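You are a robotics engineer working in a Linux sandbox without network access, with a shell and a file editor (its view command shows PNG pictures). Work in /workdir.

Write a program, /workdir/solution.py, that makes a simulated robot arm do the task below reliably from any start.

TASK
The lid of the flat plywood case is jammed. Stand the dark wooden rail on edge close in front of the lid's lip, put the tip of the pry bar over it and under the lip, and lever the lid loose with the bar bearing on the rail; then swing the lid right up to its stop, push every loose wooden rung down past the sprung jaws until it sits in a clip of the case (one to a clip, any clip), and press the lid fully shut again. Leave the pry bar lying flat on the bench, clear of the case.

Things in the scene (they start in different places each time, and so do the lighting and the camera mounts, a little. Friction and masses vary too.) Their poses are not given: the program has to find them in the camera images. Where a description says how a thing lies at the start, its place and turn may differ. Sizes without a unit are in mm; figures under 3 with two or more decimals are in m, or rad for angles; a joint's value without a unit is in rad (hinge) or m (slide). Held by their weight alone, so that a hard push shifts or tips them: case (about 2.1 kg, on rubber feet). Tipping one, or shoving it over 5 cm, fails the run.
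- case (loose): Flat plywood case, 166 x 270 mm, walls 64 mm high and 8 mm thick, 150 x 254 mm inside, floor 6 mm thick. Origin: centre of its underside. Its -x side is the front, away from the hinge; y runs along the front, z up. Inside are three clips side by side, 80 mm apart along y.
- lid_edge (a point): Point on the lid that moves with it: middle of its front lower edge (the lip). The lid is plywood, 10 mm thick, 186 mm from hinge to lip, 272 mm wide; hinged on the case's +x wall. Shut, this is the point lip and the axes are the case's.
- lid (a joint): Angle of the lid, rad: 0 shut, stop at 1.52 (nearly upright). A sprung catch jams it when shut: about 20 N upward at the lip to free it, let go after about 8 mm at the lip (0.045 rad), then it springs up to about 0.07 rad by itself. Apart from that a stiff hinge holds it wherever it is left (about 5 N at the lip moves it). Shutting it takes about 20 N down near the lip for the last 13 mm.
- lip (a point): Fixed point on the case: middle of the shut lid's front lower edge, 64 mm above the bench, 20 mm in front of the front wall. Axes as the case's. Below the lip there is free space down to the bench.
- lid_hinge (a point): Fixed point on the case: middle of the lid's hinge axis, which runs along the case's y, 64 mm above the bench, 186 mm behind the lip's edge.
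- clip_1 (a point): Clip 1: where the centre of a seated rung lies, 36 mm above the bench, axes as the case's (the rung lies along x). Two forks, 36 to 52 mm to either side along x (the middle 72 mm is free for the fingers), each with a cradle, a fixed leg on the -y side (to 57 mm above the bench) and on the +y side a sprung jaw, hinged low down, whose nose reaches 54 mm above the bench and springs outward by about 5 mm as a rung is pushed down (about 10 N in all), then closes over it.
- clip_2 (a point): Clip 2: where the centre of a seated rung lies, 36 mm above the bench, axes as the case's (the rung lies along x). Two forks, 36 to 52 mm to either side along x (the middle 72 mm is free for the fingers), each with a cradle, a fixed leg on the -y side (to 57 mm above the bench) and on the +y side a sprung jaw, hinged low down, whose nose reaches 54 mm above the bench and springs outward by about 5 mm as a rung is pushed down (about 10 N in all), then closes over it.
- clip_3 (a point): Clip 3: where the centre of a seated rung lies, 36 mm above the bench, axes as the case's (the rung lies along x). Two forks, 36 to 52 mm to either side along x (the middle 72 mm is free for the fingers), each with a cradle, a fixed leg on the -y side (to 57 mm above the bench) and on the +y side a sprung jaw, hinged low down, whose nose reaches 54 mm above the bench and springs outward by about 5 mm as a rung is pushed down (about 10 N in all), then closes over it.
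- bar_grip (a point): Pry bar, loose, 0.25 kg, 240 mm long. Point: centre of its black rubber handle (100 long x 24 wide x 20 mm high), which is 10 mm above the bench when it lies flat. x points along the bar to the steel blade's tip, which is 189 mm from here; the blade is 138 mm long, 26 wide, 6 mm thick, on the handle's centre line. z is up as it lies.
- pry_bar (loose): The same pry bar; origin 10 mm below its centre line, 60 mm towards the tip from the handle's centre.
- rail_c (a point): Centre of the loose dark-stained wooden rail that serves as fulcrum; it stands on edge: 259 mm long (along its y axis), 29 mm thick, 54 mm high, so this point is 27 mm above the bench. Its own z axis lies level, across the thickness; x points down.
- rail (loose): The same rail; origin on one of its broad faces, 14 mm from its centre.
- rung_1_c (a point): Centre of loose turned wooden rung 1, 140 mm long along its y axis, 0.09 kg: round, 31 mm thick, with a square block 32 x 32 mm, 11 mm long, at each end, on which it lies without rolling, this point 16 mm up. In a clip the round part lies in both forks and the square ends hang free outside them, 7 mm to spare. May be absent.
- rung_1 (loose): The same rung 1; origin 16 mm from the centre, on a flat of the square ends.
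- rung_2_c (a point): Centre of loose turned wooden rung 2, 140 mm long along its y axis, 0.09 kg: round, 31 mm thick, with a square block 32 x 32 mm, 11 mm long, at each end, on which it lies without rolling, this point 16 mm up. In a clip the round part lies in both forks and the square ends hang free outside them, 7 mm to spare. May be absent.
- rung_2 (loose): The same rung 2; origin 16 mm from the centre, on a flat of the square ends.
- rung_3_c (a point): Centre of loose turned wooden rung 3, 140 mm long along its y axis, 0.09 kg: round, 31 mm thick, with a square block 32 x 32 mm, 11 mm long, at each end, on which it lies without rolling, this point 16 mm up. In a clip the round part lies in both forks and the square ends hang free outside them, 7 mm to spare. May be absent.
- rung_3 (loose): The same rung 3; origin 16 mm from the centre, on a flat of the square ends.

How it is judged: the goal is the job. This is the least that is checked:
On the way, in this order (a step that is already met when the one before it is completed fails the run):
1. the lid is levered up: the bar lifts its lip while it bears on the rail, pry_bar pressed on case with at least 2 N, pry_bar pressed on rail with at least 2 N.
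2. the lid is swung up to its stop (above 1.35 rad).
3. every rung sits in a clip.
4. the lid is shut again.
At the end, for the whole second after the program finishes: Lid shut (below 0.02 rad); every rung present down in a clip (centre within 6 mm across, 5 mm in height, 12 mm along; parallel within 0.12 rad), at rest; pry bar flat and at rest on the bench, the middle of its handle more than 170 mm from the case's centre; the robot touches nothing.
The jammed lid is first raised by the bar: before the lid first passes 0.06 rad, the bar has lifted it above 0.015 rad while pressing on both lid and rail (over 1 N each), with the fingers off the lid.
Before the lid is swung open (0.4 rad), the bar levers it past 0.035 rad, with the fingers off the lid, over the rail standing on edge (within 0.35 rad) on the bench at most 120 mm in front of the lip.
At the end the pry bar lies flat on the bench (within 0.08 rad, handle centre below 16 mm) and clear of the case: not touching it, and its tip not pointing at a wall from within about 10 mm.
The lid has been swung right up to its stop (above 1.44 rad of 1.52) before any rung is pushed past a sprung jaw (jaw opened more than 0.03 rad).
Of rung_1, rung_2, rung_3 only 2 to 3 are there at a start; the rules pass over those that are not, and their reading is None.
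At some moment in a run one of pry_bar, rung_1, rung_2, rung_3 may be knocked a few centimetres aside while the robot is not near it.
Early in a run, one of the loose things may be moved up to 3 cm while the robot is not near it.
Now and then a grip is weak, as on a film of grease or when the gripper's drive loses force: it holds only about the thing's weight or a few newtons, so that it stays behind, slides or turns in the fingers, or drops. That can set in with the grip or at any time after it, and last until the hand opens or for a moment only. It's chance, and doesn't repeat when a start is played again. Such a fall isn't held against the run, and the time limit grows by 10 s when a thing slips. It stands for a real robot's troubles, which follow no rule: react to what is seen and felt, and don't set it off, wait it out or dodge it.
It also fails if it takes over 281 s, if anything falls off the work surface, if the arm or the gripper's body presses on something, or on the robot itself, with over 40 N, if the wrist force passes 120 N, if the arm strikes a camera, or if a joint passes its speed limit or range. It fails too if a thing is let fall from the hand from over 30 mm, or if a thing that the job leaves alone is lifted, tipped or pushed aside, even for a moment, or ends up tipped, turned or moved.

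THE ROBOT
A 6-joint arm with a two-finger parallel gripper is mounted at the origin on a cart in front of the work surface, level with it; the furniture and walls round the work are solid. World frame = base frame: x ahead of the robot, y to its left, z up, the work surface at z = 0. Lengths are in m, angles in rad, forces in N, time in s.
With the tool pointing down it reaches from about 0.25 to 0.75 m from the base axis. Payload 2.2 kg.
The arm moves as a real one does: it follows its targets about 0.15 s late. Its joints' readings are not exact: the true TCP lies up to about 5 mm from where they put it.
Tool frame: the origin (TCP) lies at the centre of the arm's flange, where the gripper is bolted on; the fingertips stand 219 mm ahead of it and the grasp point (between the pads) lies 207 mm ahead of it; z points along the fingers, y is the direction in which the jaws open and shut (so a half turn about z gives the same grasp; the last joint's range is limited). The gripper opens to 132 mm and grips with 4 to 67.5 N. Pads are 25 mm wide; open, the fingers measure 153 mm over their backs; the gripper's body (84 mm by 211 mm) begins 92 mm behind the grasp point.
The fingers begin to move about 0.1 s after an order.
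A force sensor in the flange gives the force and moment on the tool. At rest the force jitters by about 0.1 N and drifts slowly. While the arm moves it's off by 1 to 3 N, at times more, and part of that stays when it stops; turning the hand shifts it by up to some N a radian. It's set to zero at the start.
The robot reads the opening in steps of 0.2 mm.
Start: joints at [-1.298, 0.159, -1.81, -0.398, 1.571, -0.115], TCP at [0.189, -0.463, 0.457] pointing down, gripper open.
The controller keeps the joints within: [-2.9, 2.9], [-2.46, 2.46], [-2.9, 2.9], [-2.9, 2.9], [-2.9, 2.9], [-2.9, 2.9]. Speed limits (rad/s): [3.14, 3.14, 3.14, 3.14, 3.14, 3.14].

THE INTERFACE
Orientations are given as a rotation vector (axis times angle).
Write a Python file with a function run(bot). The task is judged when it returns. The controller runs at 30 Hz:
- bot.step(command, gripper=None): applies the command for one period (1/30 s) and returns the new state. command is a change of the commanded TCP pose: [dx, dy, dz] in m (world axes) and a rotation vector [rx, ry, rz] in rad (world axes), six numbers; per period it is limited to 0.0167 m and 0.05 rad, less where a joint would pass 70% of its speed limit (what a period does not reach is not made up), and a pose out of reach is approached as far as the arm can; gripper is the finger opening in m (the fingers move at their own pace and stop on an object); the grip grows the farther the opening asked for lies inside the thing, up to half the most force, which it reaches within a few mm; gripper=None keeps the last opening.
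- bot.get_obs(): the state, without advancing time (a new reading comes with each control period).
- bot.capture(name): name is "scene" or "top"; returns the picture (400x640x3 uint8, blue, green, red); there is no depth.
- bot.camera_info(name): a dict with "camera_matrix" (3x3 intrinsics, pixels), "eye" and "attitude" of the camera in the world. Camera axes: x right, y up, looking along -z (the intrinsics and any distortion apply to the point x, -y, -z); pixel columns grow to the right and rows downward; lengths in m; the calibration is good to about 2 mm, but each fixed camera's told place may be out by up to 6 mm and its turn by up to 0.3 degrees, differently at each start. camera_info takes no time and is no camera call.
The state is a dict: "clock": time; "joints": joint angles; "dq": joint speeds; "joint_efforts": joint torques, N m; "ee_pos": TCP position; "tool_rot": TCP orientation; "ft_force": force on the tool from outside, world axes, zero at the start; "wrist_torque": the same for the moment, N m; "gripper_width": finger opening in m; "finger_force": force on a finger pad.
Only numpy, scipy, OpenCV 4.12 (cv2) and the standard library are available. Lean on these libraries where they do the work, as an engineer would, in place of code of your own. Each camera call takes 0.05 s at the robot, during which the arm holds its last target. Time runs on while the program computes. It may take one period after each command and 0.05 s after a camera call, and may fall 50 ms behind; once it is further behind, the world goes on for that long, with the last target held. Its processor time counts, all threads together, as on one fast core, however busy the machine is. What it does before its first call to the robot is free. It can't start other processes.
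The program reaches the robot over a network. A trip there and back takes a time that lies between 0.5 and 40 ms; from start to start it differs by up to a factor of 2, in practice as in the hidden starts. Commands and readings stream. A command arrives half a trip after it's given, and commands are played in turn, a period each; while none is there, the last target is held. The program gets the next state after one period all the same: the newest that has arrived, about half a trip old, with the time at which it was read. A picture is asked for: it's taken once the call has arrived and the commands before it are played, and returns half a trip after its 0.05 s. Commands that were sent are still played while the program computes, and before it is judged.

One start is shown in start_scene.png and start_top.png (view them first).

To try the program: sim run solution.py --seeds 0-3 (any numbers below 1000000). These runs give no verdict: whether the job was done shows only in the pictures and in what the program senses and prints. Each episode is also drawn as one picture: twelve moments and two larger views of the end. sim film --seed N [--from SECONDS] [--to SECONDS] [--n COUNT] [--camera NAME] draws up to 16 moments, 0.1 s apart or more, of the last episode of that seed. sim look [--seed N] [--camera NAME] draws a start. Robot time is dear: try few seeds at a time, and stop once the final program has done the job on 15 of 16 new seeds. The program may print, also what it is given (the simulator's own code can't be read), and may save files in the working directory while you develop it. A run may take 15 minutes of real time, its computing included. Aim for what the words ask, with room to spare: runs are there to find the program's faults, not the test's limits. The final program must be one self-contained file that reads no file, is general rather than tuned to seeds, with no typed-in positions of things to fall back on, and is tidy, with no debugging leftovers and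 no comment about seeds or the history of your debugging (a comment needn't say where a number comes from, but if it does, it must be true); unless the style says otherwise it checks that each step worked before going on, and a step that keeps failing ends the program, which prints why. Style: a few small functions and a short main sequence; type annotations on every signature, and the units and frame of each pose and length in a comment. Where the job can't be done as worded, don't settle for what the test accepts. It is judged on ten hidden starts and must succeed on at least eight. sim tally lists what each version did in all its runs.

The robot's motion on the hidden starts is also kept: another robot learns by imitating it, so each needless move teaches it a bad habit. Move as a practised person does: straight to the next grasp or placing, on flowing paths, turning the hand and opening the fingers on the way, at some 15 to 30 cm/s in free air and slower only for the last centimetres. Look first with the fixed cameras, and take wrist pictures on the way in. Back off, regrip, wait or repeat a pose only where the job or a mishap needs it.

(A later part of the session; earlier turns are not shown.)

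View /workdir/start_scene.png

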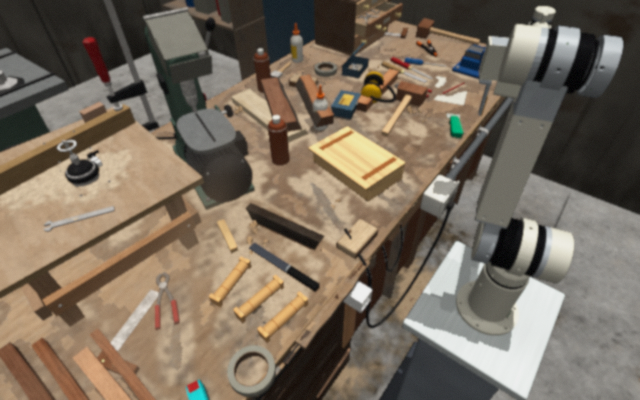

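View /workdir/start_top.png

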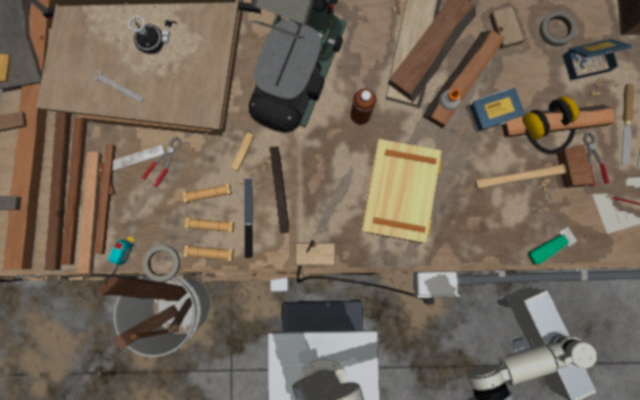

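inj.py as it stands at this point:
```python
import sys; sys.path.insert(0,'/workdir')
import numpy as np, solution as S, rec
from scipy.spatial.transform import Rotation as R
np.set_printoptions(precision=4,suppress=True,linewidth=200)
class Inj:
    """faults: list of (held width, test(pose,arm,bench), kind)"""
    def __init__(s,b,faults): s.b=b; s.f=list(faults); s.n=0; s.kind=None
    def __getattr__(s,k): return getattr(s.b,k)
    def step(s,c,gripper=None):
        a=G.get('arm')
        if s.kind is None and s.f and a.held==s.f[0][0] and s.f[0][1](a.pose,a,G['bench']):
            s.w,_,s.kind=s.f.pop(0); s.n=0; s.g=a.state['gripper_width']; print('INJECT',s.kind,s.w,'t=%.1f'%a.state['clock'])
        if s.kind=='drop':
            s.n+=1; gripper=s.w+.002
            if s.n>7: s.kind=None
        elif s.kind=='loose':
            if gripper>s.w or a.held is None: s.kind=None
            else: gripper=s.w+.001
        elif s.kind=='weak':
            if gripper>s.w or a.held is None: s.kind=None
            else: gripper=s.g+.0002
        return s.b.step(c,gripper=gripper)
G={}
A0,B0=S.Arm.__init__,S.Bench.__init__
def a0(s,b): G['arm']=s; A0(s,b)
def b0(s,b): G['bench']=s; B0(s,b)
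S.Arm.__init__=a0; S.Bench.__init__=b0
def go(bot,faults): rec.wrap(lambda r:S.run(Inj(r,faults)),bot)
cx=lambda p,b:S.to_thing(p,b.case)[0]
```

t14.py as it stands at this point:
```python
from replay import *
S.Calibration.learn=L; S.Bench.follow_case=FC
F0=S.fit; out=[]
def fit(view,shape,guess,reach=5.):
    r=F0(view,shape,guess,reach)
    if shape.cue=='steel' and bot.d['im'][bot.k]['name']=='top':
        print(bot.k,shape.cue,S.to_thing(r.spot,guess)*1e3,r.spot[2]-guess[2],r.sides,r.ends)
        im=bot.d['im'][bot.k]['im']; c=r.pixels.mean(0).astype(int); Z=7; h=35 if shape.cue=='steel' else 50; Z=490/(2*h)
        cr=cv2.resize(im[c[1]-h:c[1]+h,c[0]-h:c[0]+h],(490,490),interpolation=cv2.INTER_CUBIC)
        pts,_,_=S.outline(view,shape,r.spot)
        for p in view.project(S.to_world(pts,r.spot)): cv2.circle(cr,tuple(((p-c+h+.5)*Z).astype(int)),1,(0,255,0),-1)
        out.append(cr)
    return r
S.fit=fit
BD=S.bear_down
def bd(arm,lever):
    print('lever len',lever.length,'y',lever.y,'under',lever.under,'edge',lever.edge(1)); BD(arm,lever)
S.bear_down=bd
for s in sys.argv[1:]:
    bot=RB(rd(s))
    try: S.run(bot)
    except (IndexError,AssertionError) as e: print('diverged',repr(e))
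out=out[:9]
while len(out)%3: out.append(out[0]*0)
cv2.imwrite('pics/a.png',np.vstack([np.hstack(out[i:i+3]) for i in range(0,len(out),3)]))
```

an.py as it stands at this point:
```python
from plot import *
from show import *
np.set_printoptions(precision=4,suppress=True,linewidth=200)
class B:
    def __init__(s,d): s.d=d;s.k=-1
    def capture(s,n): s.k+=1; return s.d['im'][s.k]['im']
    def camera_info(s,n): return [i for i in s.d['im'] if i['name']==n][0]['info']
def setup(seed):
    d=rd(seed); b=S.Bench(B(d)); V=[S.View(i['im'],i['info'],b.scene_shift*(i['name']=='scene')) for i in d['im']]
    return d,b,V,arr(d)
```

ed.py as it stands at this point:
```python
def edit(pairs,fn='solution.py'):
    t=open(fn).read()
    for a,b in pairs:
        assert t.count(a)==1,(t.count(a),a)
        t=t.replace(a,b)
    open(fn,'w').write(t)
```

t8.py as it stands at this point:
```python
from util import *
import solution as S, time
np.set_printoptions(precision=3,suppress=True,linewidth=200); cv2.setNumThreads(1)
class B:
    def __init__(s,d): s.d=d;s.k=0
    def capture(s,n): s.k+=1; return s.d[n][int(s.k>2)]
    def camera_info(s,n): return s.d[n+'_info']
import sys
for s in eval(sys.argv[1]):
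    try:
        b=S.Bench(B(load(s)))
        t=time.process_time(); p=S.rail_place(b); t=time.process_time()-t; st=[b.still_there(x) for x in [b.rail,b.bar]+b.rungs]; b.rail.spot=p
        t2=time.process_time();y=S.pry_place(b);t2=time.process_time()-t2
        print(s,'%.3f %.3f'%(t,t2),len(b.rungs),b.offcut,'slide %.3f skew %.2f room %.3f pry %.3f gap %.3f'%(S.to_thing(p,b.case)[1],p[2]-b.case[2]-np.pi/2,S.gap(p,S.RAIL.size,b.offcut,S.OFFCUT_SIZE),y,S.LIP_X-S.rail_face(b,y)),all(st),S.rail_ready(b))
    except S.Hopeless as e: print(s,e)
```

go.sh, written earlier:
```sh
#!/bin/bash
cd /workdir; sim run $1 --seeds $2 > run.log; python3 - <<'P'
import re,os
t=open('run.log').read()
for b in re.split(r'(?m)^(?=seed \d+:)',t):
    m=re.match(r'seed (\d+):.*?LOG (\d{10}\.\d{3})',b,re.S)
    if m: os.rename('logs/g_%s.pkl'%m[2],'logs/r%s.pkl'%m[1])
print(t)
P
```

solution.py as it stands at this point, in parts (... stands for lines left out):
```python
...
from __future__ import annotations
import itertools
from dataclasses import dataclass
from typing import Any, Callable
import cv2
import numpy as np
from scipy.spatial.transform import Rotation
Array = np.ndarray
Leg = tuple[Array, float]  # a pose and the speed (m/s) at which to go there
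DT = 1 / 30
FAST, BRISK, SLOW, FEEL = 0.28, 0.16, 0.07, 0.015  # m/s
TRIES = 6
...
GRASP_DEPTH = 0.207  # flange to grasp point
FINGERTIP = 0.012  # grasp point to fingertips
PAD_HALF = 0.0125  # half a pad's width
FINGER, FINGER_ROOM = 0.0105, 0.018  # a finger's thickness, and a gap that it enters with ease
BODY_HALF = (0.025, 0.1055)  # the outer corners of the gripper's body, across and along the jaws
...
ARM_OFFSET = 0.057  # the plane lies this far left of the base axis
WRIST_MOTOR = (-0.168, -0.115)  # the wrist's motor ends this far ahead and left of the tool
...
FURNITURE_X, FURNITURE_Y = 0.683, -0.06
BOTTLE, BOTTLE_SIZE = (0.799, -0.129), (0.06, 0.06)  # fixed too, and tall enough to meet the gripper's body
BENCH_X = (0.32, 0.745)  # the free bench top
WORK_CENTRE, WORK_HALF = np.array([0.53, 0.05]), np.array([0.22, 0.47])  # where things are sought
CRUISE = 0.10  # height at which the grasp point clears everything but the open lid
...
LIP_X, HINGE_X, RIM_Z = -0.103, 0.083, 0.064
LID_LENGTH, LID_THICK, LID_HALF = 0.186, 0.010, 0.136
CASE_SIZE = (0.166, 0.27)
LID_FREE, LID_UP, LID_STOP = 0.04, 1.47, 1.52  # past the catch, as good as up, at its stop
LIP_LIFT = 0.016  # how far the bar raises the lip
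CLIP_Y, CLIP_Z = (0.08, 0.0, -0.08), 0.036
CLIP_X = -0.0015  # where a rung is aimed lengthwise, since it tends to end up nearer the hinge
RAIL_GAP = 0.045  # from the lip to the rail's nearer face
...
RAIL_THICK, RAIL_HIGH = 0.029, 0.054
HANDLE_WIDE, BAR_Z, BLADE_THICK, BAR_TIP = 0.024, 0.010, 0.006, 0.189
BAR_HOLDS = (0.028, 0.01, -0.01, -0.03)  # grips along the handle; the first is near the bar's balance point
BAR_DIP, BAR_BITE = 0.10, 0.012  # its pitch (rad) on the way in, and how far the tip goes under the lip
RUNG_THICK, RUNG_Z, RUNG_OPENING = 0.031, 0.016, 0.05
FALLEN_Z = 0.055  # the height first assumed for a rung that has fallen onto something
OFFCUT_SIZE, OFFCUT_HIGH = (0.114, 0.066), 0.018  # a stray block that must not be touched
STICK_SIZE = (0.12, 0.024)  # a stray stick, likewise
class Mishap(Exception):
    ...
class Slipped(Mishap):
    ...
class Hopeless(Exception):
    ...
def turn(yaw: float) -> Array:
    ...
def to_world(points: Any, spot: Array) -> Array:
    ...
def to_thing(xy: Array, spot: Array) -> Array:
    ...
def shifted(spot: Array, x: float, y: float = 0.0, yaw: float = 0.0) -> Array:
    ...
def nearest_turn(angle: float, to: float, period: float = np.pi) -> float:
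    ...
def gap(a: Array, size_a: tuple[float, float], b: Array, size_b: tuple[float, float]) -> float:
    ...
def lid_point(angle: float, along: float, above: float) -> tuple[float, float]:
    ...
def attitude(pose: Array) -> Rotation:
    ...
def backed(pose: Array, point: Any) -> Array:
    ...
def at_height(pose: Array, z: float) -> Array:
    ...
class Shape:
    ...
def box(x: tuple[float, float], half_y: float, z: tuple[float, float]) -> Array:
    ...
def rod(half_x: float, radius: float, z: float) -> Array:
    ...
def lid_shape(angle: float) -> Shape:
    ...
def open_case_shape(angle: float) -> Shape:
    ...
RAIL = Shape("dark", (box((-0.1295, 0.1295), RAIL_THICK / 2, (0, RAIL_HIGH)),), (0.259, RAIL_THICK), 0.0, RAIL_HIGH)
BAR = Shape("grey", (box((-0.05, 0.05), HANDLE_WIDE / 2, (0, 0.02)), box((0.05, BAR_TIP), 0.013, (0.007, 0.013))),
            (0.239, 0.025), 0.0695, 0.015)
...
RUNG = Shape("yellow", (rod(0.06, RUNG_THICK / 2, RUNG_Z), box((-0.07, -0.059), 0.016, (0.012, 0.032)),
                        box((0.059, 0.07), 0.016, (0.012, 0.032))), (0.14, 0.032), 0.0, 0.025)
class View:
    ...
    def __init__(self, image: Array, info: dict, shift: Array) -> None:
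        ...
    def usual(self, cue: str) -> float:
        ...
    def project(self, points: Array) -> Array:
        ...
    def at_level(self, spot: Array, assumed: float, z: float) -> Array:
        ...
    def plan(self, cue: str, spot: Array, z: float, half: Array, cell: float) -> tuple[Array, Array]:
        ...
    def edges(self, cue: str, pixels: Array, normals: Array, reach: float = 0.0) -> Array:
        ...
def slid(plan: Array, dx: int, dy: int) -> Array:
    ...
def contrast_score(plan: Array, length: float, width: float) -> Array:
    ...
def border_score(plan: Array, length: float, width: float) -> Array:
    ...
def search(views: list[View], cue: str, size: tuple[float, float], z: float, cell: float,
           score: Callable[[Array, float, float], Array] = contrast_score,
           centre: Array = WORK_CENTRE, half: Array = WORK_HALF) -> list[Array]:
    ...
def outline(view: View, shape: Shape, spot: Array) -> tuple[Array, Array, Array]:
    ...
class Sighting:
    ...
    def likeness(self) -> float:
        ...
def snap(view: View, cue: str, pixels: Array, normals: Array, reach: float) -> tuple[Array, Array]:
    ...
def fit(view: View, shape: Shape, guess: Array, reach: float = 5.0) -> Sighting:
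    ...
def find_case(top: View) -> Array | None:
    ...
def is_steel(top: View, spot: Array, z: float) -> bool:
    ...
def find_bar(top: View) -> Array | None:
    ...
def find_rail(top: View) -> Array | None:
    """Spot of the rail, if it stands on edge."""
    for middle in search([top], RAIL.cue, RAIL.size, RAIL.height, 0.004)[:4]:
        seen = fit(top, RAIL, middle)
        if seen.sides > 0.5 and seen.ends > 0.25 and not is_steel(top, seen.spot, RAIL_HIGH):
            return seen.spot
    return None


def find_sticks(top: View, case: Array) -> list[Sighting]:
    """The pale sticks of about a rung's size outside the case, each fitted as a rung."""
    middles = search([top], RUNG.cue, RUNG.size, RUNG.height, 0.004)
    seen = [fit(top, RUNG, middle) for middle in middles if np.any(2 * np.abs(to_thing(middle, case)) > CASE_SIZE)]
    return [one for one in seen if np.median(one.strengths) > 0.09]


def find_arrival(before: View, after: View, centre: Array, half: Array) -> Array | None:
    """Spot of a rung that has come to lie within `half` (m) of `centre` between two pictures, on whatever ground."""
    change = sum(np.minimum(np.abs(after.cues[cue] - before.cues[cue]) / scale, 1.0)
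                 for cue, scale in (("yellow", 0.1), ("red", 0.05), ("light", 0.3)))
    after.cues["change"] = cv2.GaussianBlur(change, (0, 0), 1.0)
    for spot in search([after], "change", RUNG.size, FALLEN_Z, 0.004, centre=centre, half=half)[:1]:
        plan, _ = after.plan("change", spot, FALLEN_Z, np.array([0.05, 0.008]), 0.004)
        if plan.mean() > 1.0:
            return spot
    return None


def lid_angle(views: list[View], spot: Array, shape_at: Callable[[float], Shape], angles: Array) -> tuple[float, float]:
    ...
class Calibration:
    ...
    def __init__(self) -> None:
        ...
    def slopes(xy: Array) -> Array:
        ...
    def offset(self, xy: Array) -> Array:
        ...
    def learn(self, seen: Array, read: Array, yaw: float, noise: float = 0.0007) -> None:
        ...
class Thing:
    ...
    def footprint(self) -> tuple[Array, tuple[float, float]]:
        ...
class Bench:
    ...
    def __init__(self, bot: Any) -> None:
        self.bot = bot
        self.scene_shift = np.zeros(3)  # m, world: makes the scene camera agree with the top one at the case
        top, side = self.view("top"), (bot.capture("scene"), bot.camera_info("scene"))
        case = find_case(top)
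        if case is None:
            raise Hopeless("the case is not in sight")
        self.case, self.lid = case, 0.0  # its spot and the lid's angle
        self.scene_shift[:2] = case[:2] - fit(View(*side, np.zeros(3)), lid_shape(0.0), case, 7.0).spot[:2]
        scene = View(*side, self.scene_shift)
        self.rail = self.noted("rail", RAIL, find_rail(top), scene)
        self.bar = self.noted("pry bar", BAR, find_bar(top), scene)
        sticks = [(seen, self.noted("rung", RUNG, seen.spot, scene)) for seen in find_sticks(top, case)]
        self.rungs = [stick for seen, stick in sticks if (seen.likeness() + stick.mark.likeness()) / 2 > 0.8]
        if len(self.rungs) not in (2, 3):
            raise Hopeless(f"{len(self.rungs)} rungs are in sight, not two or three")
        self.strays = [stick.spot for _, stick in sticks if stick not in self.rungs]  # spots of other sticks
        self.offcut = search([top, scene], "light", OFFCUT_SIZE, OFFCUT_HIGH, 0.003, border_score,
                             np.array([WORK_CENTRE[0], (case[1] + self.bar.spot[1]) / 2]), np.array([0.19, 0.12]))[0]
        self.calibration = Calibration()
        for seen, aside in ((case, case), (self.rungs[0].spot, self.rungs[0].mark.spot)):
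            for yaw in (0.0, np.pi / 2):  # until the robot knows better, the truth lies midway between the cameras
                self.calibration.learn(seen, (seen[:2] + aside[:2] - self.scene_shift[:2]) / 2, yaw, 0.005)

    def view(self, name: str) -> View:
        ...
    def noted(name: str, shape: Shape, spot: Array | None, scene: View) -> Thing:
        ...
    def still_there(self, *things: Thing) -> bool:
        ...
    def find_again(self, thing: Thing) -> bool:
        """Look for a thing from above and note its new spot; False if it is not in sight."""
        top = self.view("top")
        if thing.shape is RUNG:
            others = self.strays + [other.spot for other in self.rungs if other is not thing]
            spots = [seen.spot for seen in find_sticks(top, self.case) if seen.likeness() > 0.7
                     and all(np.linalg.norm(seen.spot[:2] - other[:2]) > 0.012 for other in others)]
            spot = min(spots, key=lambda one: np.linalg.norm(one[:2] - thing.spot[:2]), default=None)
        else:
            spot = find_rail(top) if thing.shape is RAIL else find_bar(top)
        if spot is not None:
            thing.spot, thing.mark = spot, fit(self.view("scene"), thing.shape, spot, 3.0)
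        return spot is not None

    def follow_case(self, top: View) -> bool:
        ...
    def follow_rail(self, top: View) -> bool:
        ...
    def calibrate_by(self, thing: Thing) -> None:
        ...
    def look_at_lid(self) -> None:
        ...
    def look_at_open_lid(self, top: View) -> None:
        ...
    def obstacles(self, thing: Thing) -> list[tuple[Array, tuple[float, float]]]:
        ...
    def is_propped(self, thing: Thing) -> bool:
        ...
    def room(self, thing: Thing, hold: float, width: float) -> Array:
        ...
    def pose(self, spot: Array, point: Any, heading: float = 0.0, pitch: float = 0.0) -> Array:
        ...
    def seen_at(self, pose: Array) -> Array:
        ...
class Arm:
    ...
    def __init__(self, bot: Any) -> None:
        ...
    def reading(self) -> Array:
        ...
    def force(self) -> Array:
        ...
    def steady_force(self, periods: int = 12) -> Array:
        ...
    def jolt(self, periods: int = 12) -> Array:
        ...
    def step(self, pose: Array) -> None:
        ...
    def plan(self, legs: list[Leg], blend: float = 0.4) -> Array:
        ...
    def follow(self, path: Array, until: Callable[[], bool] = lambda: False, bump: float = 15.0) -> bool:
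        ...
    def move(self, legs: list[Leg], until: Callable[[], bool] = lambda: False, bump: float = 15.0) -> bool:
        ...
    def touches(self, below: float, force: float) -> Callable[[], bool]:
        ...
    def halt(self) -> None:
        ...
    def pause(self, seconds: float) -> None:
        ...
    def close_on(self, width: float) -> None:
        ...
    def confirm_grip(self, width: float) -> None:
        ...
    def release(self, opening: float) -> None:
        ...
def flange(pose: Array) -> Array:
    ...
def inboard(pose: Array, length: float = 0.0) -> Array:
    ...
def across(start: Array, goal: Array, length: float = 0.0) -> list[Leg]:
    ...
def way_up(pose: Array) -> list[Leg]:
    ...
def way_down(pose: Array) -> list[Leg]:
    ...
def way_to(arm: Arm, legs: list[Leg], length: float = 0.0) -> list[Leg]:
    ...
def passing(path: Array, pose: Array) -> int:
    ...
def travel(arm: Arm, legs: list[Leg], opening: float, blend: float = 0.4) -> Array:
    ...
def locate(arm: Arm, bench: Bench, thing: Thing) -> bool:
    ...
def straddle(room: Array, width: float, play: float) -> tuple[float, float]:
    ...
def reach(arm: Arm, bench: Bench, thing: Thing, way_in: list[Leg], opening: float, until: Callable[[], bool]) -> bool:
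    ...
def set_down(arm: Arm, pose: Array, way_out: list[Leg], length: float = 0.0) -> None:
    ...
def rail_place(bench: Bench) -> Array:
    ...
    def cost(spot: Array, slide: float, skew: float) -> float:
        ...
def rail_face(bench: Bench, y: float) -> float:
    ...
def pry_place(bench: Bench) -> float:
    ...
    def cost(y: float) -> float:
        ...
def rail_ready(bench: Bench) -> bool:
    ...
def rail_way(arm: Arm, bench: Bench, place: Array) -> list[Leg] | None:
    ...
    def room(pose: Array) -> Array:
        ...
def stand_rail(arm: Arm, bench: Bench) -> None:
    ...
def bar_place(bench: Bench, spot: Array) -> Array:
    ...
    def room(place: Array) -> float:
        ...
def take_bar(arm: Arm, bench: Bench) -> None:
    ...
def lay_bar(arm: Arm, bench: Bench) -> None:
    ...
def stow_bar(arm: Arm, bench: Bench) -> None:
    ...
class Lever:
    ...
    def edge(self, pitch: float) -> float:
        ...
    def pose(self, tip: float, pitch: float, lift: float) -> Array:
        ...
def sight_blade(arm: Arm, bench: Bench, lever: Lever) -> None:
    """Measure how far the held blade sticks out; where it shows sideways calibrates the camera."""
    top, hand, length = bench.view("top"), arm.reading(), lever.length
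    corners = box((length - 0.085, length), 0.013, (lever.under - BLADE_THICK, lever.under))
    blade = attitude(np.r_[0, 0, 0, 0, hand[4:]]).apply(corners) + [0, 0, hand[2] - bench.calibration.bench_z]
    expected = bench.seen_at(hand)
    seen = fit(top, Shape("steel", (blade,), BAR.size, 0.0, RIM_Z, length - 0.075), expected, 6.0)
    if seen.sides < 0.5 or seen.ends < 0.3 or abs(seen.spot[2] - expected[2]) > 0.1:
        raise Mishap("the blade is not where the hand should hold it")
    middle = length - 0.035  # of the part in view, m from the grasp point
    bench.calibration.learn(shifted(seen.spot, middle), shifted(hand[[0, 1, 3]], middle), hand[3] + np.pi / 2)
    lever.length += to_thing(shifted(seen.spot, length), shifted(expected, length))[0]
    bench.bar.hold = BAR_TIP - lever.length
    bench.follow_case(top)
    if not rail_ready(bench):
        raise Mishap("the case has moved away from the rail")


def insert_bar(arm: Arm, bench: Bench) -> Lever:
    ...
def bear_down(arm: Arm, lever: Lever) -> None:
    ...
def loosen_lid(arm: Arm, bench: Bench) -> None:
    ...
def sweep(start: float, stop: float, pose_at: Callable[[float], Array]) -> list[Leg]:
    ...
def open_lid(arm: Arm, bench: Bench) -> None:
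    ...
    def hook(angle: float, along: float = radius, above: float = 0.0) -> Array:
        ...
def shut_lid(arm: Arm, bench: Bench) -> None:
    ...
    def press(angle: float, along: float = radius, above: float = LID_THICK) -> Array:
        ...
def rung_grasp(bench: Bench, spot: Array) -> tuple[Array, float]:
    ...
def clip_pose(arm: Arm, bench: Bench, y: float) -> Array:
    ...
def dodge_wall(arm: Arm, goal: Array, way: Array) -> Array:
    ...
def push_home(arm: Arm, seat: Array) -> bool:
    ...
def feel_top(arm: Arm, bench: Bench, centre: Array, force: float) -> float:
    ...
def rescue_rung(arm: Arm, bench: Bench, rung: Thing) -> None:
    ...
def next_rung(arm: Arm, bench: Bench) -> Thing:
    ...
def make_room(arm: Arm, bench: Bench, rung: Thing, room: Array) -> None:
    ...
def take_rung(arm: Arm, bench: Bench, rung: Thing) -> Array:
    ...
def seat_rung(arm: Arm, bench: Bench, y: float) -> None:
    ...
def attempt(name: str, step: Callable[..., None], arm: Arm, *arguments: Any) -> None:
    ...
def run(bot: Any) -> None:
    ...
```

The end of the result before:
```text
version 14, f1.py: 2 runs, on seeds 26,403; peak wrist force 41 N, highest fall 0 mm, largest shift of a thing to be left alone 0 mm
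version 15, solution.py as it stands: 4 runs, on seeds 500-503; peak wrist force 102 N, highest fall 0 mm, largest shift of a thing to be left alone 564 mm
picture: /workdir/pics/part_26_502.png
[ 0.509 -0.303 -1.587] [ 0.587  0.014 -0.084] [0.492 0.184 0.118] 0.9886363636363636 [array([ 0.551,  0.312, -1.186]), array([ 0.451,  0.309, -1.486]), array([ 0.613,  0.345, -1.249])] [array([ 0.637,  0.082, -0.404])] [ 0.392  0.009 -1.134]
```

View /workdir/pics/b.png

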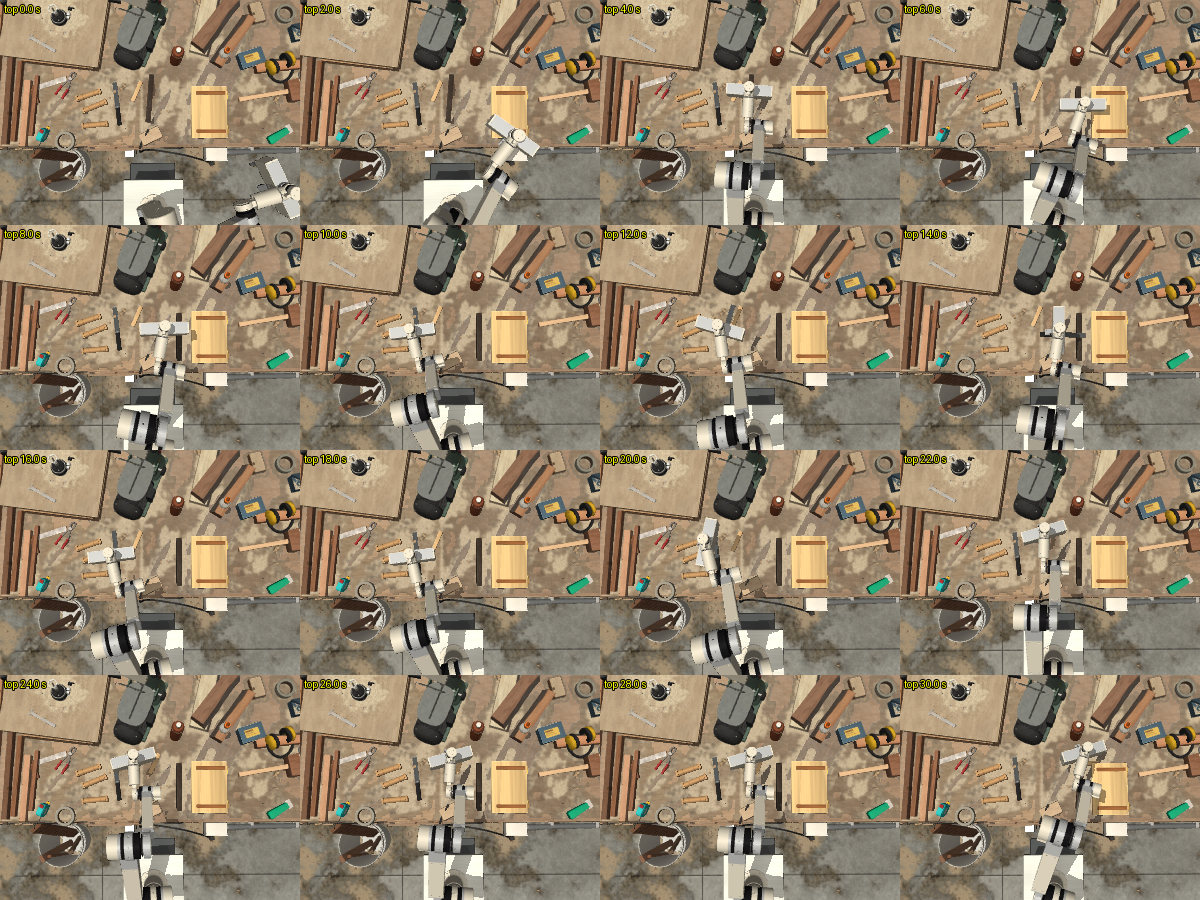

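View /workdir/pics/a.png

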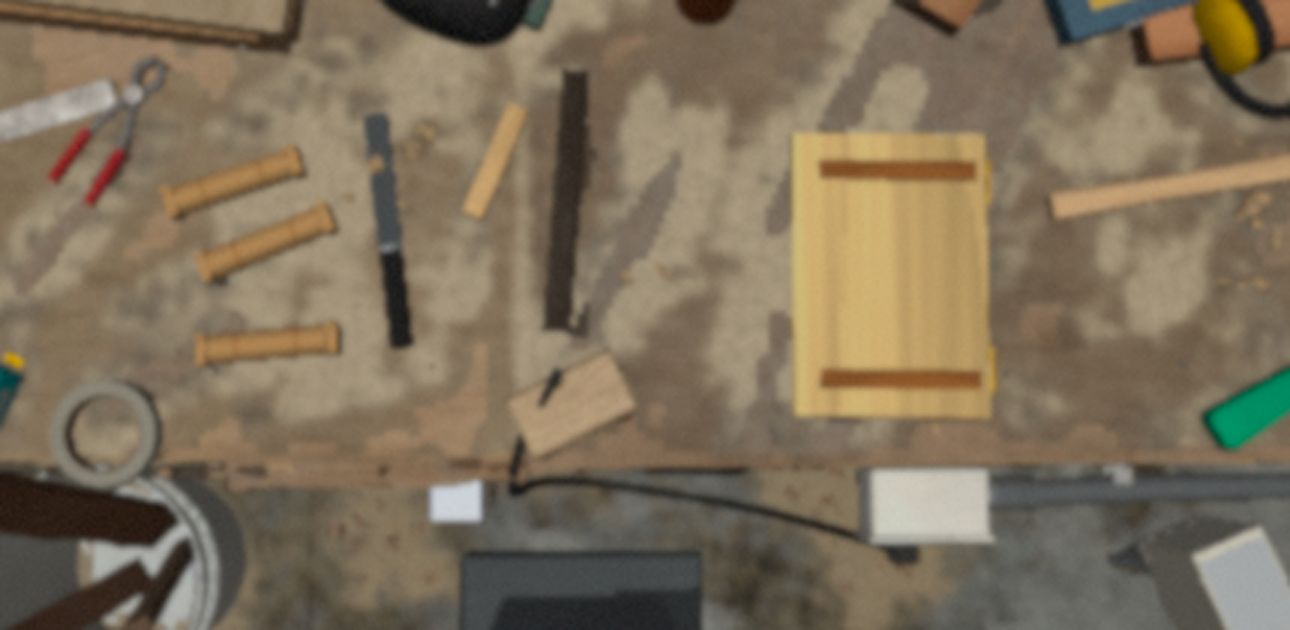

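```bash
cd /workdir && cat > f1.py <<'E'
import sys; sys.path.insert(0,'/workdir')
from inj import *
S.TRIES=2
def stop(arm,bench): raise S.Hopeless('test over, lid %.3f'%bench.lid)
S.open_lid=stop
def run(bot): go(bot,[])
E
./go.sh f1.py 502; python3 t14.py 502; cat > t19.py <<'E'
from an import *
import glob,re
from solution import *
rows=[]
for f in sorted(glob.glob('logs/r*.pkl')):
    s=int(re.search(r'r(\d+)',f)[1])
    try: d,b,V,A=setup(s)
    except Exception as e: print(s,e); continue
    for k,i in enumerate(d['im']):
        if i['name']!='top': continue
        top=V[k]; handle = np.r_[np.ones(10) / 20, -np.ones(96) / 96, np.ones(10) / 20]
        for middle in search([top], BAR.cue, BAR.size, BAR.height, 0.004)[:4]:
            axis = shifted(fit(top, BAR, shifted(middle, -BAR.middle)).spot, BAR.middle)
            light = top.plan("light", axis, 2 * BAR_Z, np.array([0.16, 0.004]), 0.001)[0].mean(0)
            match = np.convolve(light, handle, "valid"); along = (match.argmax() - (len(match) - 1) / 2) / 1000
            spot = shifted(axis, along, 0.0, np.pi * (along > 0)); seen = fit(top, BAR, spot, 1.5)
            if seen.sides > 0.5 and abs(abs(along) - BAR.middle) < 0.025 and is_steel(top, axis, BAR_Z):
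                blade=np.median(top.plan("steel",shifted(spot,.12),.013,np.array([.055,.006]),.004)[0]); hl=np.percentile(top.plan("light",spot,.02,np.array([.04,.005]),.004)[0],90)-top.usual('light'); bl=np.percentile(top.plan("light",shifted(spot,.12),.013,np.array([.055,.006]),.004)[0],80)-top.usual('light')
                rows.append([s,k,np.linalg.norm(spot[:2]-b.bar.spot[:2]),seen.sides,seen.ends,match.max(),abs(along),blade,hl,bl]); break
rows=np.array(rows); np.save('data/bars.npy',rows); np.set_printoptions(precision=2)
g=rows[:,2]<.025; print(g.sum(),rows[g].min(0),np.percentile(rows[g],10,axis=0),rows[g].max(0),sep='\n'); print(rows[~g]); print(rows[g&(rows[:,3]<.85)])
E
cp pics/a.png pics/b.png; python3 t19.py
```

View /workdir/pics/b.png

```text
seed 502: ran (23.29 s, 0.5 s of it while the program computed)
  peaks (forces smoothed over 0.04 s; joint_speed as a share of its limit): {'wrist_N': 35.75, 'joint_speed': 0.41}
  printed:
    loosening the lid: the blade is not where the hand should hold it
    loosening the lid: the fingers did not reach the bench beside the bar
    stopped: loosening the lid failed 2 times
    LOG 1799223916.902
seed 502 drawn, picture: /workdir/pics/film_95_502.png
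1 run

8 steel [-7.476   8.1146] 0.006040731885700312 0.4375 0.75
loosening the lid: the blade is not where the hand should hold it
loosening the lid: the fingers did not reach the bench beside the bar
diverged IndexError('list index out of range')
95
[ 0.    0.    0.    0.52  0.    0.29  0.06 -0.05 -0.98 -0.74]
[21.    0.    0.    0.72  0.57  0.63  0.07 -0.04 -0.84 -0.47]
[502.    66.     0.02   1.     1.     1.28   0.09   0.08   0.3    0.42]
[[  0.     6.     0.12   0.51   0.     0.36   0.05  -0.09  -0.32   0.37]
 [  0.    14.     0.26   0.53   0.29   0.4    0.08   0.04  -0.27   0.23]
 [101.     7.     0.29   0.52   0.     0.22   0.09  -0.05   0.1    0.31]
 [101.     8.     0.29   0.52   0.     0.22   0.09  -0.05   0.08   0.28]
 [101.    17.     0.06   0.98   1.     1.12   0.07   0.03  -0.69  -0.38]
 [101.    20.     0.06   0.98   1.     1.11   0.07   0.03  -0.67  -0.38]
 [101.    21.     0.06   0.99   1.     1.11   0.07   0.03  -0.71  -0.41]
 [101.    23.     0.06   0.99   1.     1.12   0.07   0.03  -0.72  -0.4 ]
 [102.     7.     0.14   0.57   0.43   0.51   0.07  -0.07  -0.28   0.11]
 [102.     9.     0.13   0.56   0.43   0.52   0.07  -0.07  -0.27   0.13]
 [103.    10.     0.08   0.88   1.     1.     0.08   0.07  -0.7   -0.49]
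 [103.    21.     0.14   0.62   0.43   0.41   0.05  -0.06  -0.33   0.  ]
 [103.    23.     0.12   0.61   0.57   0.35   0.05  -0.06  -0.34  -0.03]
 [202.     7.     0.12   0.56   0.29   0.35   0.05  -0.08  -0.42   0.23]
 [202.     9.     0.12   0.58   0.14   0.35   0.05  -0.08  -0.42   0.21]
 [202.    17.     0.04   1.     1.     1.07   0.07   0.07  -0.78  -0.4 ]
 [202.    20.     0.04   1.     1.     1.06   0.07   0.08  -0.77  -0.41]
 [202.    21.     0.04   1.     1.     1.06   0.07   0.07  -0.8   -0.41]
 [202.    23.     0.04   1.     1.     1.08   0.07   0.08  -0.79  -0.42]
 [ 21.     7.     0.13   0.6    0.29   0.35   0.06  -0.07  -0.21   0.33]
 [ 21.     9.     0.13   0.53   0.43   0.32   0.06  -0.07  -0.21   0.34]
 [ 21.    20.     0.05   0.98   1.     0.59   0.07   0.03  -0.53  -0.29]
 [ 21.    21.     0.05   0.97   1.     0.6    0.07   0.02  -0.56  -0.31]
 [ 21.    23.     0.05   0.98   1.     0.6    0.07   0.03  -0.55  -0.31]
 [307.     7.     0.13   0.62   0.86   0.55   0.06  -0.11  -0.56   0.25]
 [  4.     8.     0.38   0.56   0.43   0.22   0.09  -0.05   0.18   0.37]
 [  4.     9.     0.38   0.56   0.57   0.22   0.09  -0.05   0.17   0.35]
 [  4.    10.     0.38   0.57   0.57   0.22   0.09  -0.05   0.18   0.36]
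 [403.     7.     0.38   0.56   0.33   0.21   0.09  -0.03   0.17   0.34]
 [403.     8.     0.38   0.58   0.33   0.21   0.09  -0.03   0.16   0.33]
 [403.     9.     0.38   0.56   0.33   0.21   0.09  -0.03   0.17   0.34]
 [502.     7.     0.14   0.59   0.43   0.45   0.07  -0.1   -0.15  -0.04]
 [502.     9.     0.14   0.6    0.43   0.45   0.07  -0.09  -0.15  -0.07]
 [502.    11.     0.14   0.61   0.43   0.45   0.07  -0.1   -0.14  -0.07]
 [502.    13.     0.14   0.57   0.43   0.45   0.07  -0.1   -0.15  -0.05]]
[[  0.     2.     0.     0.67   0.71   1.11   0.07   0.01  -0.61   0.37]
 [100.     4.     0.     0.72   1.     0.8    0.07  -0.04  -0.5    0.4 ]
 [102.     4.     0.     0.73   1.     0.83   0.07   0.02  -0.59   0.41]
 [103.     4.     0.     0.72   0.57   1.08   0.08   0.02  -0.79   0.42]
 [103.    15.     0.02   0.52   0.     0.92   0.09   0.03  -0.04   0.31]
 [103.    36.     0.01   0.83   1.     1.03   0.07   0.02  -0.71   0.18]
 [ 21.     4.     0.     0.76   0.57   0.6    0.08  -0.02  -0.52   0.3 ]
 [ 22.     9.     0.02   0.65   0.57   0.36   0.08   0.05   0.3   -0.31]
 [ 22.    11.     0.02   0.69   0.57   0.29   0.08   0.05   0.28  -0.32]
 [ 22.    19.     0.02   0.83   1.     1.27   0.08   0.04  -0.9   -0.3 ]
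 [ 26.     9.     0.02   0.64   0.     0.37   0.09   0.05   0.21  -0.25]
 [ 26.    11.     0.02   0.67   0.57   0.38   0.09   0.05   0.2   -0.22]
 [ 26.    13.     0.02   0.67   0.57   0.37   0.09   0.05   0.2   -0.23]
 [  4.     3.     0.     0.7    0.86   1.15   0.07   0.03  -0.82   0.37]
 [403.     4.     0.     0.68   1.     0.73   0.07   0.03  -0.59   0.35]]
```

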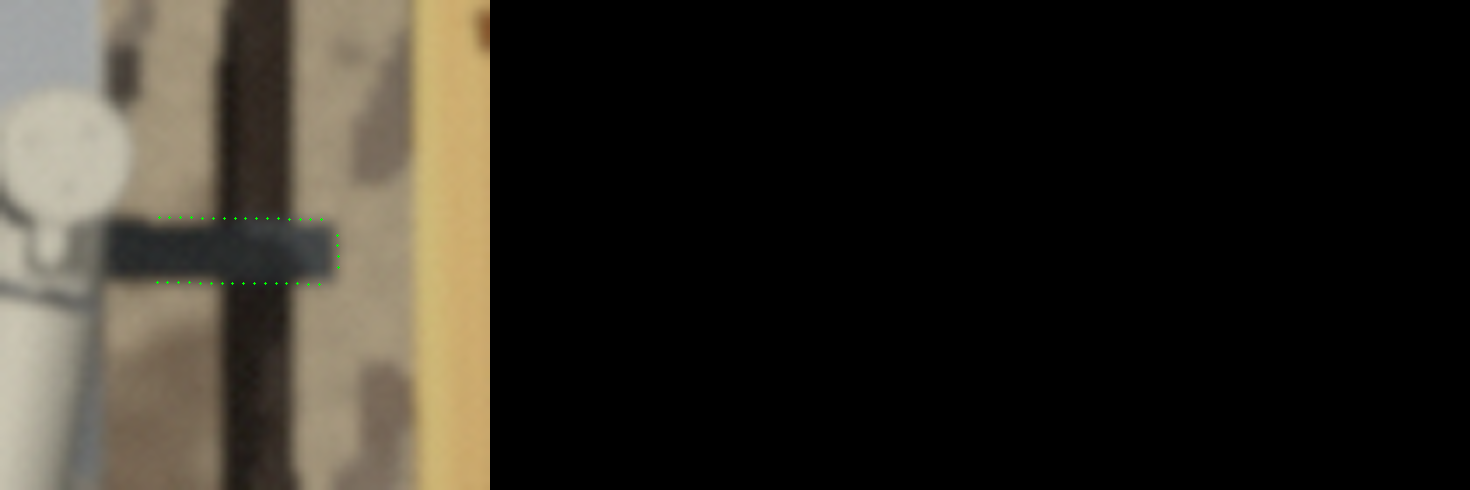

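```bash
cd /workdir && cat > t20.py <<'E'
from an import *
import glob,re,util
from solution import *
np.set_printoptions(precision=2)
def bar(top):
    s=find_bar(top); return None if s is None else fit(top,BAR,s,1.5).likeness()
def rail(top):
    s=find_rail(top); f=fit(top,RAIL,s,1.5); return f.sides,f.ends,f.likeness()
st=[]
for s in list(range(48))+[202,502]:
    d=util.load(s); top=View(d['top'][0],d['top_info'],np.zeros(3)); st.append([s,bar(top),*rail(top)])
st=np.array(st); print('start bar',np.sort(st[:,1])[:6],'rail',st[np.argsort(st[:,4])[:6]])
R_=[];K=[]
for f in sorted(glob.glob('logs/r*.pkl')):
    s=int(re.search(r'r(\d+)',f)[1]); d,b,V,A=setup(s); pl=rail_place(b)
    for k,i in enumerate(d['im']):
        if i['name']!='top': continue
        top=V[k]; r=find_rail(top)
        if r is not None:
            f=fit(top,RAIL,r,1.5); R_.append([s,k,min(np.linalg.norm(r[:2]-b.rail.spot[:2]),np.linalg.norm(r[:2]-pl[:2])),r[0],r[1],f.sides,f.ends,f.likeness()])
        for x in find_sticks(top,b.case):
            dd=min(np.linalg.norm(x.spot[:2]-o[:2]) for o in b.strays+[r.spot for r in b.rungs])
            if dd>.004 and x.likeness()>.55: K.append([s,k,dd,*x.spot,x.sides,x.ends,x.likeness()])
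R_=np.array(R_); g=R_[:,2]<.012; print(g.sum(),np.percentile(R_[g,7],[0,5,10,25,50])); print(R_[~g]); print(R_[g&(R_[:,7]<.75)]); print(np.array(K))
E
python3 t20.py
```

```text
start bar [0.88 0.9  0.9  0.9  0.9  0.92] rail [[ 46.     0.92   0.85   0.56   0.75]
 [502.     0.98   0.88   0.62   0.79]
 [ 40.     1.     0.9    0.67   0.82]
 [ 25.     0.93   1.     0.5    0.83]
 [ 39.     0.99   1.     0.5    0.83]
 [ 26.     0.99   1.     0.5    0.83]]
130 [0.59 0.68 0.72 0.77 0.84]
[[  0.     6.     0.03   0.62  -0.1    0.98   0.5    0.82]
 [  0.     8.     0.03   0.62  -0.1    0.98   0.5    0.82]
 [  0.    10.     0.05   0.64  -0.11   0.8    0.5    0.7 ]
 [  0.    12.     0.02   0.61  -0.1    0.76   0.62   0.71]
 [  0.    14.     0.02   0.61  -0.1    0.82   0.5    0.71]
 [102.     8.     0.01   0.6   -0.11   0.82   0.5    0.71]
 [ 26.     7.     0.08   0.58  -0.1    0.94   0.75   0.88]
 [ 26.     9.     0.08   0.59  -0.1    0.96   0.62   0.85]
 [ 26.    11.     0.08   0.59  -0.1    0.96   0.62   0.85]
 [ 26.    13.     0.08   0.58  -0.1    0.96   0.62   0.85]
 [ 26.    17.     0.08   0.59  -0.1    0.96   0.75   0.89]
 [ 26.    18.     0.08   0.59  -0.1    0.86   0.5    0.74]
 [ 26.    19.     0.08   0.59  -0.1    0.96   0.62   0.85]
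 [307.     4.     0.36   0.64   0.37   0.54   0.5    0.53]]
[[100.     7.     0.01   0.63  -0.08   0.86   0.38   0.7 ]
 [100.     8.     0.01   0.63  -0.08   0.69   0.38   0.59]
 [100.     9.     0.01   0.63  -0.08   0.84   0.38   0.68]
 [100.    11.     0.01   0.63  -0.08   0.86   0.38   0.7 ]
 [100.    16.     0.01   0.63  -0.08   0.84   0.38   0.68]
 [100.    19.     0.01   0.63  -0.08   0.84   0.38   0.68]
 [100.    22.     0.01   0.63  -0.08   0.84   0.38   0.68]
 [100.    25.     0.01   0.63  -0.08   0.84   0.38   0.68]
 [100.    26.     0.01   0.63  -0.08   0.84   0.38   0.68]
 [100.    28.     0.01   0.63  -0.08   0.86   0.38   0.7 ]
 [101.     8.     0.01   0.61  -0.08   0.86   0.5    0.74]
 [103.     8.     0.01   0.56  -0.03   0.8    0.62   0.74]
 [103.     9.     0.01   0.56  -0.03   0.78   0.5    0.68]
 [103.    10.     0.01   0.56  -0.03   0.84   0.5    0.72]
 [103.    21.     0.01   0.56  -0.03   0.86   0.5    0.74]
 [103.    22.     0.     0.56  -0.03   0.84   0.5    0.72]
 [  4.     8.     0.01   0.61  -0.06   0.94   0.33   0.74]
 [  4.     9.     0.01   0.6   -0.06   0.82   0.33   0.66]
 [  4.    10.     0.01   0.6   -0.06   0.94   0.33   0.74]
 [  4.    16.     0.01   0.6   -0.06   0.94   0.33   0.74]
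 [  4.    19.     0.01   0.6   -0.06   0.94   0.33   0.74]]
[[100.     7.     0.04   0.62   0.31   1.33   1.     1.     1.  ]
 [100.     8.     0.04   0.62   0.31   1.33   1.     1.     1.  ]
 [100.     9.     0.04   0.62   0.31   1.32   1.     1.     1.  ]
 [100.    11.     0.04   0.62   0.31   1.33   1.     1.     1.  ]
 [100.    16.     0.04   0.62   0.31   1.33   1.     1.     1.  ]
 [100.    19.     0.02   0.38   0.33  -1.5    0.98   0.4    0.79]
 [100.    26.     0.39   0.68  -0.17  -0.22   0.96   0.5    0.81]
 [100.    28.     0.39   0.68  -0.17  -0.22   0.96   0.6    0.84]
 [102.     8.     0.04   0.58   0.31  -1.47   1.     1.     1.  ]
 [102.    11.     0.04   0.58   0.31  -1.47   1.     1.     1.  ]
 [102.    14.     0.04   0.58   0.31  -1.47   1.     0.9    0.97]
 [102.    24.     0.47   0.51  -0.18  -0.11   0.6    0.9    0.7 ]
 [103.     7.     0.04   0.46   0.41   1.54   0.81   0.5    0.71]
 [103.    18.     0.04   0.47   0.33  -1.6    1.     1.     1.  ]
 [103.    22.     0.04   0.47   0.33  -1.6    1.     1.     1.  ]
 [103.    22.     0.19   0.38   0.12  -0.02   0.5    0.7    0.57]
 [103.    25.     0.04   0.47   0.33  -1.6    1.     1.     1.  ]
 [103.    28.     0.04   0.47   0.33  -1.6    1.     1.     1.  ]
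 [103.    36.     0.11   0.56   0.22  -1.44   1.     1.     1.  ]
 [103.    38.     0.07   0.59   0.22  -1.42   0.96   1.     0.97]
 [103.    40.     0.04   0.47   0.34   1.56   1.     1.     1.  ]
 [103.    57.     0.04   0.48   0.34  -1.59   1.     1.     1.  ]
 [202.     7.     0.     0.35   0.26  -1.49   1.     0.3    0.77]
 [202.     9.     0.01   0.35   0.27  -1.49   0.94   0.5    0.79]
 [202.    17.     0.07   0.33   0.32  -1.41   0.98   1.     0.99]
 [ 21.    23.     0.34   0.47  -0.18  -0.48   0.56   0.6    0.58]
 [ 22.     6.     0.32   0.5   -0.15   0.07   0.5    0.7    0.57]
 [ 22.    19.     0.06   0.36   0.37   0.47   0.48   0.7    0.55]
 [ 23.    16.     0.07   0.5    0.31  -1.25   1.     1.     1.  ]
 [ 26.     7.     0.02   0.37   0.32  -1.4    0.96   0.5    0.81]
 [ 26.     9.     0.02   0.37   0.32  -1.4    0.98   0.5    0.82]
 [ 26.    11.     0.02   0.37   0.32  -1.4    0.96   0.5    0.81]
 [ 26.    13.     0.02   0.37   0.32  -1.39   0.96   0.5    0.81]
 [307.    14.     0.03   0.37   0.34  -1.4    0.79   0.5    0.69]
 [  4.    16.     0.03   0.36   0.35   1.52   0.88   0.4    0.72]
 [403.     7.     0.02   0.71   0.21  -0.36   0.71   0.3    0.57]
 [403.     9.     0.02   0.71   0.21  -0.36   0.69   0.3    0.56]]
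```

```bash
cd /workdir && python3 - <<'E'
from ed import edit
edit([
("if seen.sides > 0.5 and abs(abs(along) - BAR.middle) < 0.025","if seen.likeness() > 0.8 and abs(abs(along) - BAR.middle) < 0.025"),
("if seen.sides > 0.5 and seen.ends > 0.25 and not is_steel","if seen.sides > 0.68 and seen.ends > 0.25 and not is_steel"),
("if seen.sides < 0.5 or seen.ends < 0.3 or abs","if seen.sides < 0.25 or seen.ends < 0.3 or abs"),
("""        top = self.view("top")
        if thing.shape is RUNG:
            others = self.strays + [other.spot for other in self.rungs if other is not thing]
            spots = [seen.spot for seen in find_sticks(top, self.case) if seen.likeness() > 0.7
                     and all(np.linalg.norm(seen.spot[:2] - other[:2]) > 0.012 for other in others)]
""","""        top, scene = self.view("top"), self.view("scene")
        if thing.shape is RUNG:
            others = self.strays + [other.spot for other in self.rungs if other is not thing]
            spots = [seen.spot for seen in find_sticks(top, self.case)
                     if all(np.linalg.norm(seen.spot[:2] - other[:2]) > 0.012 for other in others)
                     and (seen.likeness() > 0.86 or is_rung(seen, fit(scene, RUNG, seen.spot, 3.0)))]
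"""),
("""spot, fit(self.view("scene"), thing.shape, spot, 3.0)""","""spot, fit(scene, thing.shape, spot, 3.0)"""),
("if (seen.likeness() + stick.mark.likeness()) / 2 > 0.8]","if is_rung(seen, stick.mark)]"),
("""def find_arrival(""","""def is_rung(from_above: Sighting, from_aside: Sighting) -> bool:
    \"\"\"Whether a stick has a rung's outline in both cameras.\"\"\"
    return (from_above.likeness() + from_aside.likeness()) / 2 > 0.8


def find_arrival("""),
])
E
cat > t21.py <<'E'
from an import *
import glob,re,util
from solution import *
np.set_printoptions(precision=3); n=0
for f in sorted(glob.glob('logs/r*.pkl')):
    s=int(re.search(r'r(\d+)',f)[1]); d,b,V,A=setup(s)
    for k,i in enumerate(d['im']):
        if i['name']!='top': continue
        n+=1; c=find_case(V[k])
        if c is not None and np.linalg.norm((c-b.case)*[1,1,.15])>.003: f=fit(V[k],lid_shape(0),c,1.5); print('case',s,k,'%.1f'%i['obs']['clock'],c-b.case,'%.2f %.2f'%(f.sides,f.ends))
        c=find_bar(V[k])
        if c is not None and np.linalg.norm(c[:2]-b.bar.spot[:2])>.015: print('bar',s,k,c-b.bar.spot)
print(n)
E
python3 t21.py; python3 t8.py "range(48)" | grep -vc "True True"
```

```text
bar 101 17 [-0.055 -0.02  -0.111]
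bar 101 20 [-0.056 -0.02  -0.111]
bar 101 21 [-0.056 -0.02  -0.111]
bar 101 23 [-0.055 -0.02  -0.111]
bar 103 10 [ 0.034 -0.077 -1.524]
bar 202 17 [-0.005  0.041  0.538]
case 202 20 39.5 [-0.006  0.049  0.001] 0.62 0.46
bar 202 20 [-0.005  0.041  0.538]
bar 202 21 [-0.005  0.041  0.539]
bar 202 23 [-0.005  0.041  0.538]
case 21 9 20.5 [ 0.    -0.003 -0.004] 0.71 0.77
bar 21 20 [ 0.045 -0.02   0.001]
bar 21 21 [ 0.045 -0.02   0.002]
bar 21 23 [ 0.045 -0.02   0.002]
bar 22 6 [-0.009  0.012  0.002]
bar 22 13 [-0.007  0.015  0.003]
bar 22 19 [-0.012  0.014  0.005]
bar 22 22 [-0.008  0.014  0.004]
bar 22 23 [-0.007  0.015  0.003]
bar 22 25 [-0.007  0.015  0.004]
case 23 4 4.3 [ 0.045 -0.009 -0.001] 0.46 0.69
case 23 14 29.8 [-0.012 -0.053  0.001] 0.73 0.60
case 23 19 45.5 [-0.012 -0.052  0.001] 0.75 0.54
case 23 22 60.6 [-0.012 -0.052  0.001] 0.75 0.50
case 307 4 4.0 [ 0.019 -0.003 -0.   ] 1.00 0.83
case 307 7 9.6 [ 0.019 -0.003 -0.   ] 1.00 0.83
case 307 8 12.4 [ 0.019 -0.003 -0.   ] 0.98 0.83
case 307 9 18.9 [ 0.02  -0.005 -0.005] 0.94 0.85
case 4 5 6.7 [ 0.001 -0.002 -0.024] 0.79 0.65
bar 4 5 [-0.008  0.016  0.001]
bar 4 12 [-0.008  0.017  0.002]
bar 4 16 [-0.008  0.018  0.001]
bar 4 19 [-0.007  0.018  0.001]
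163
1
```

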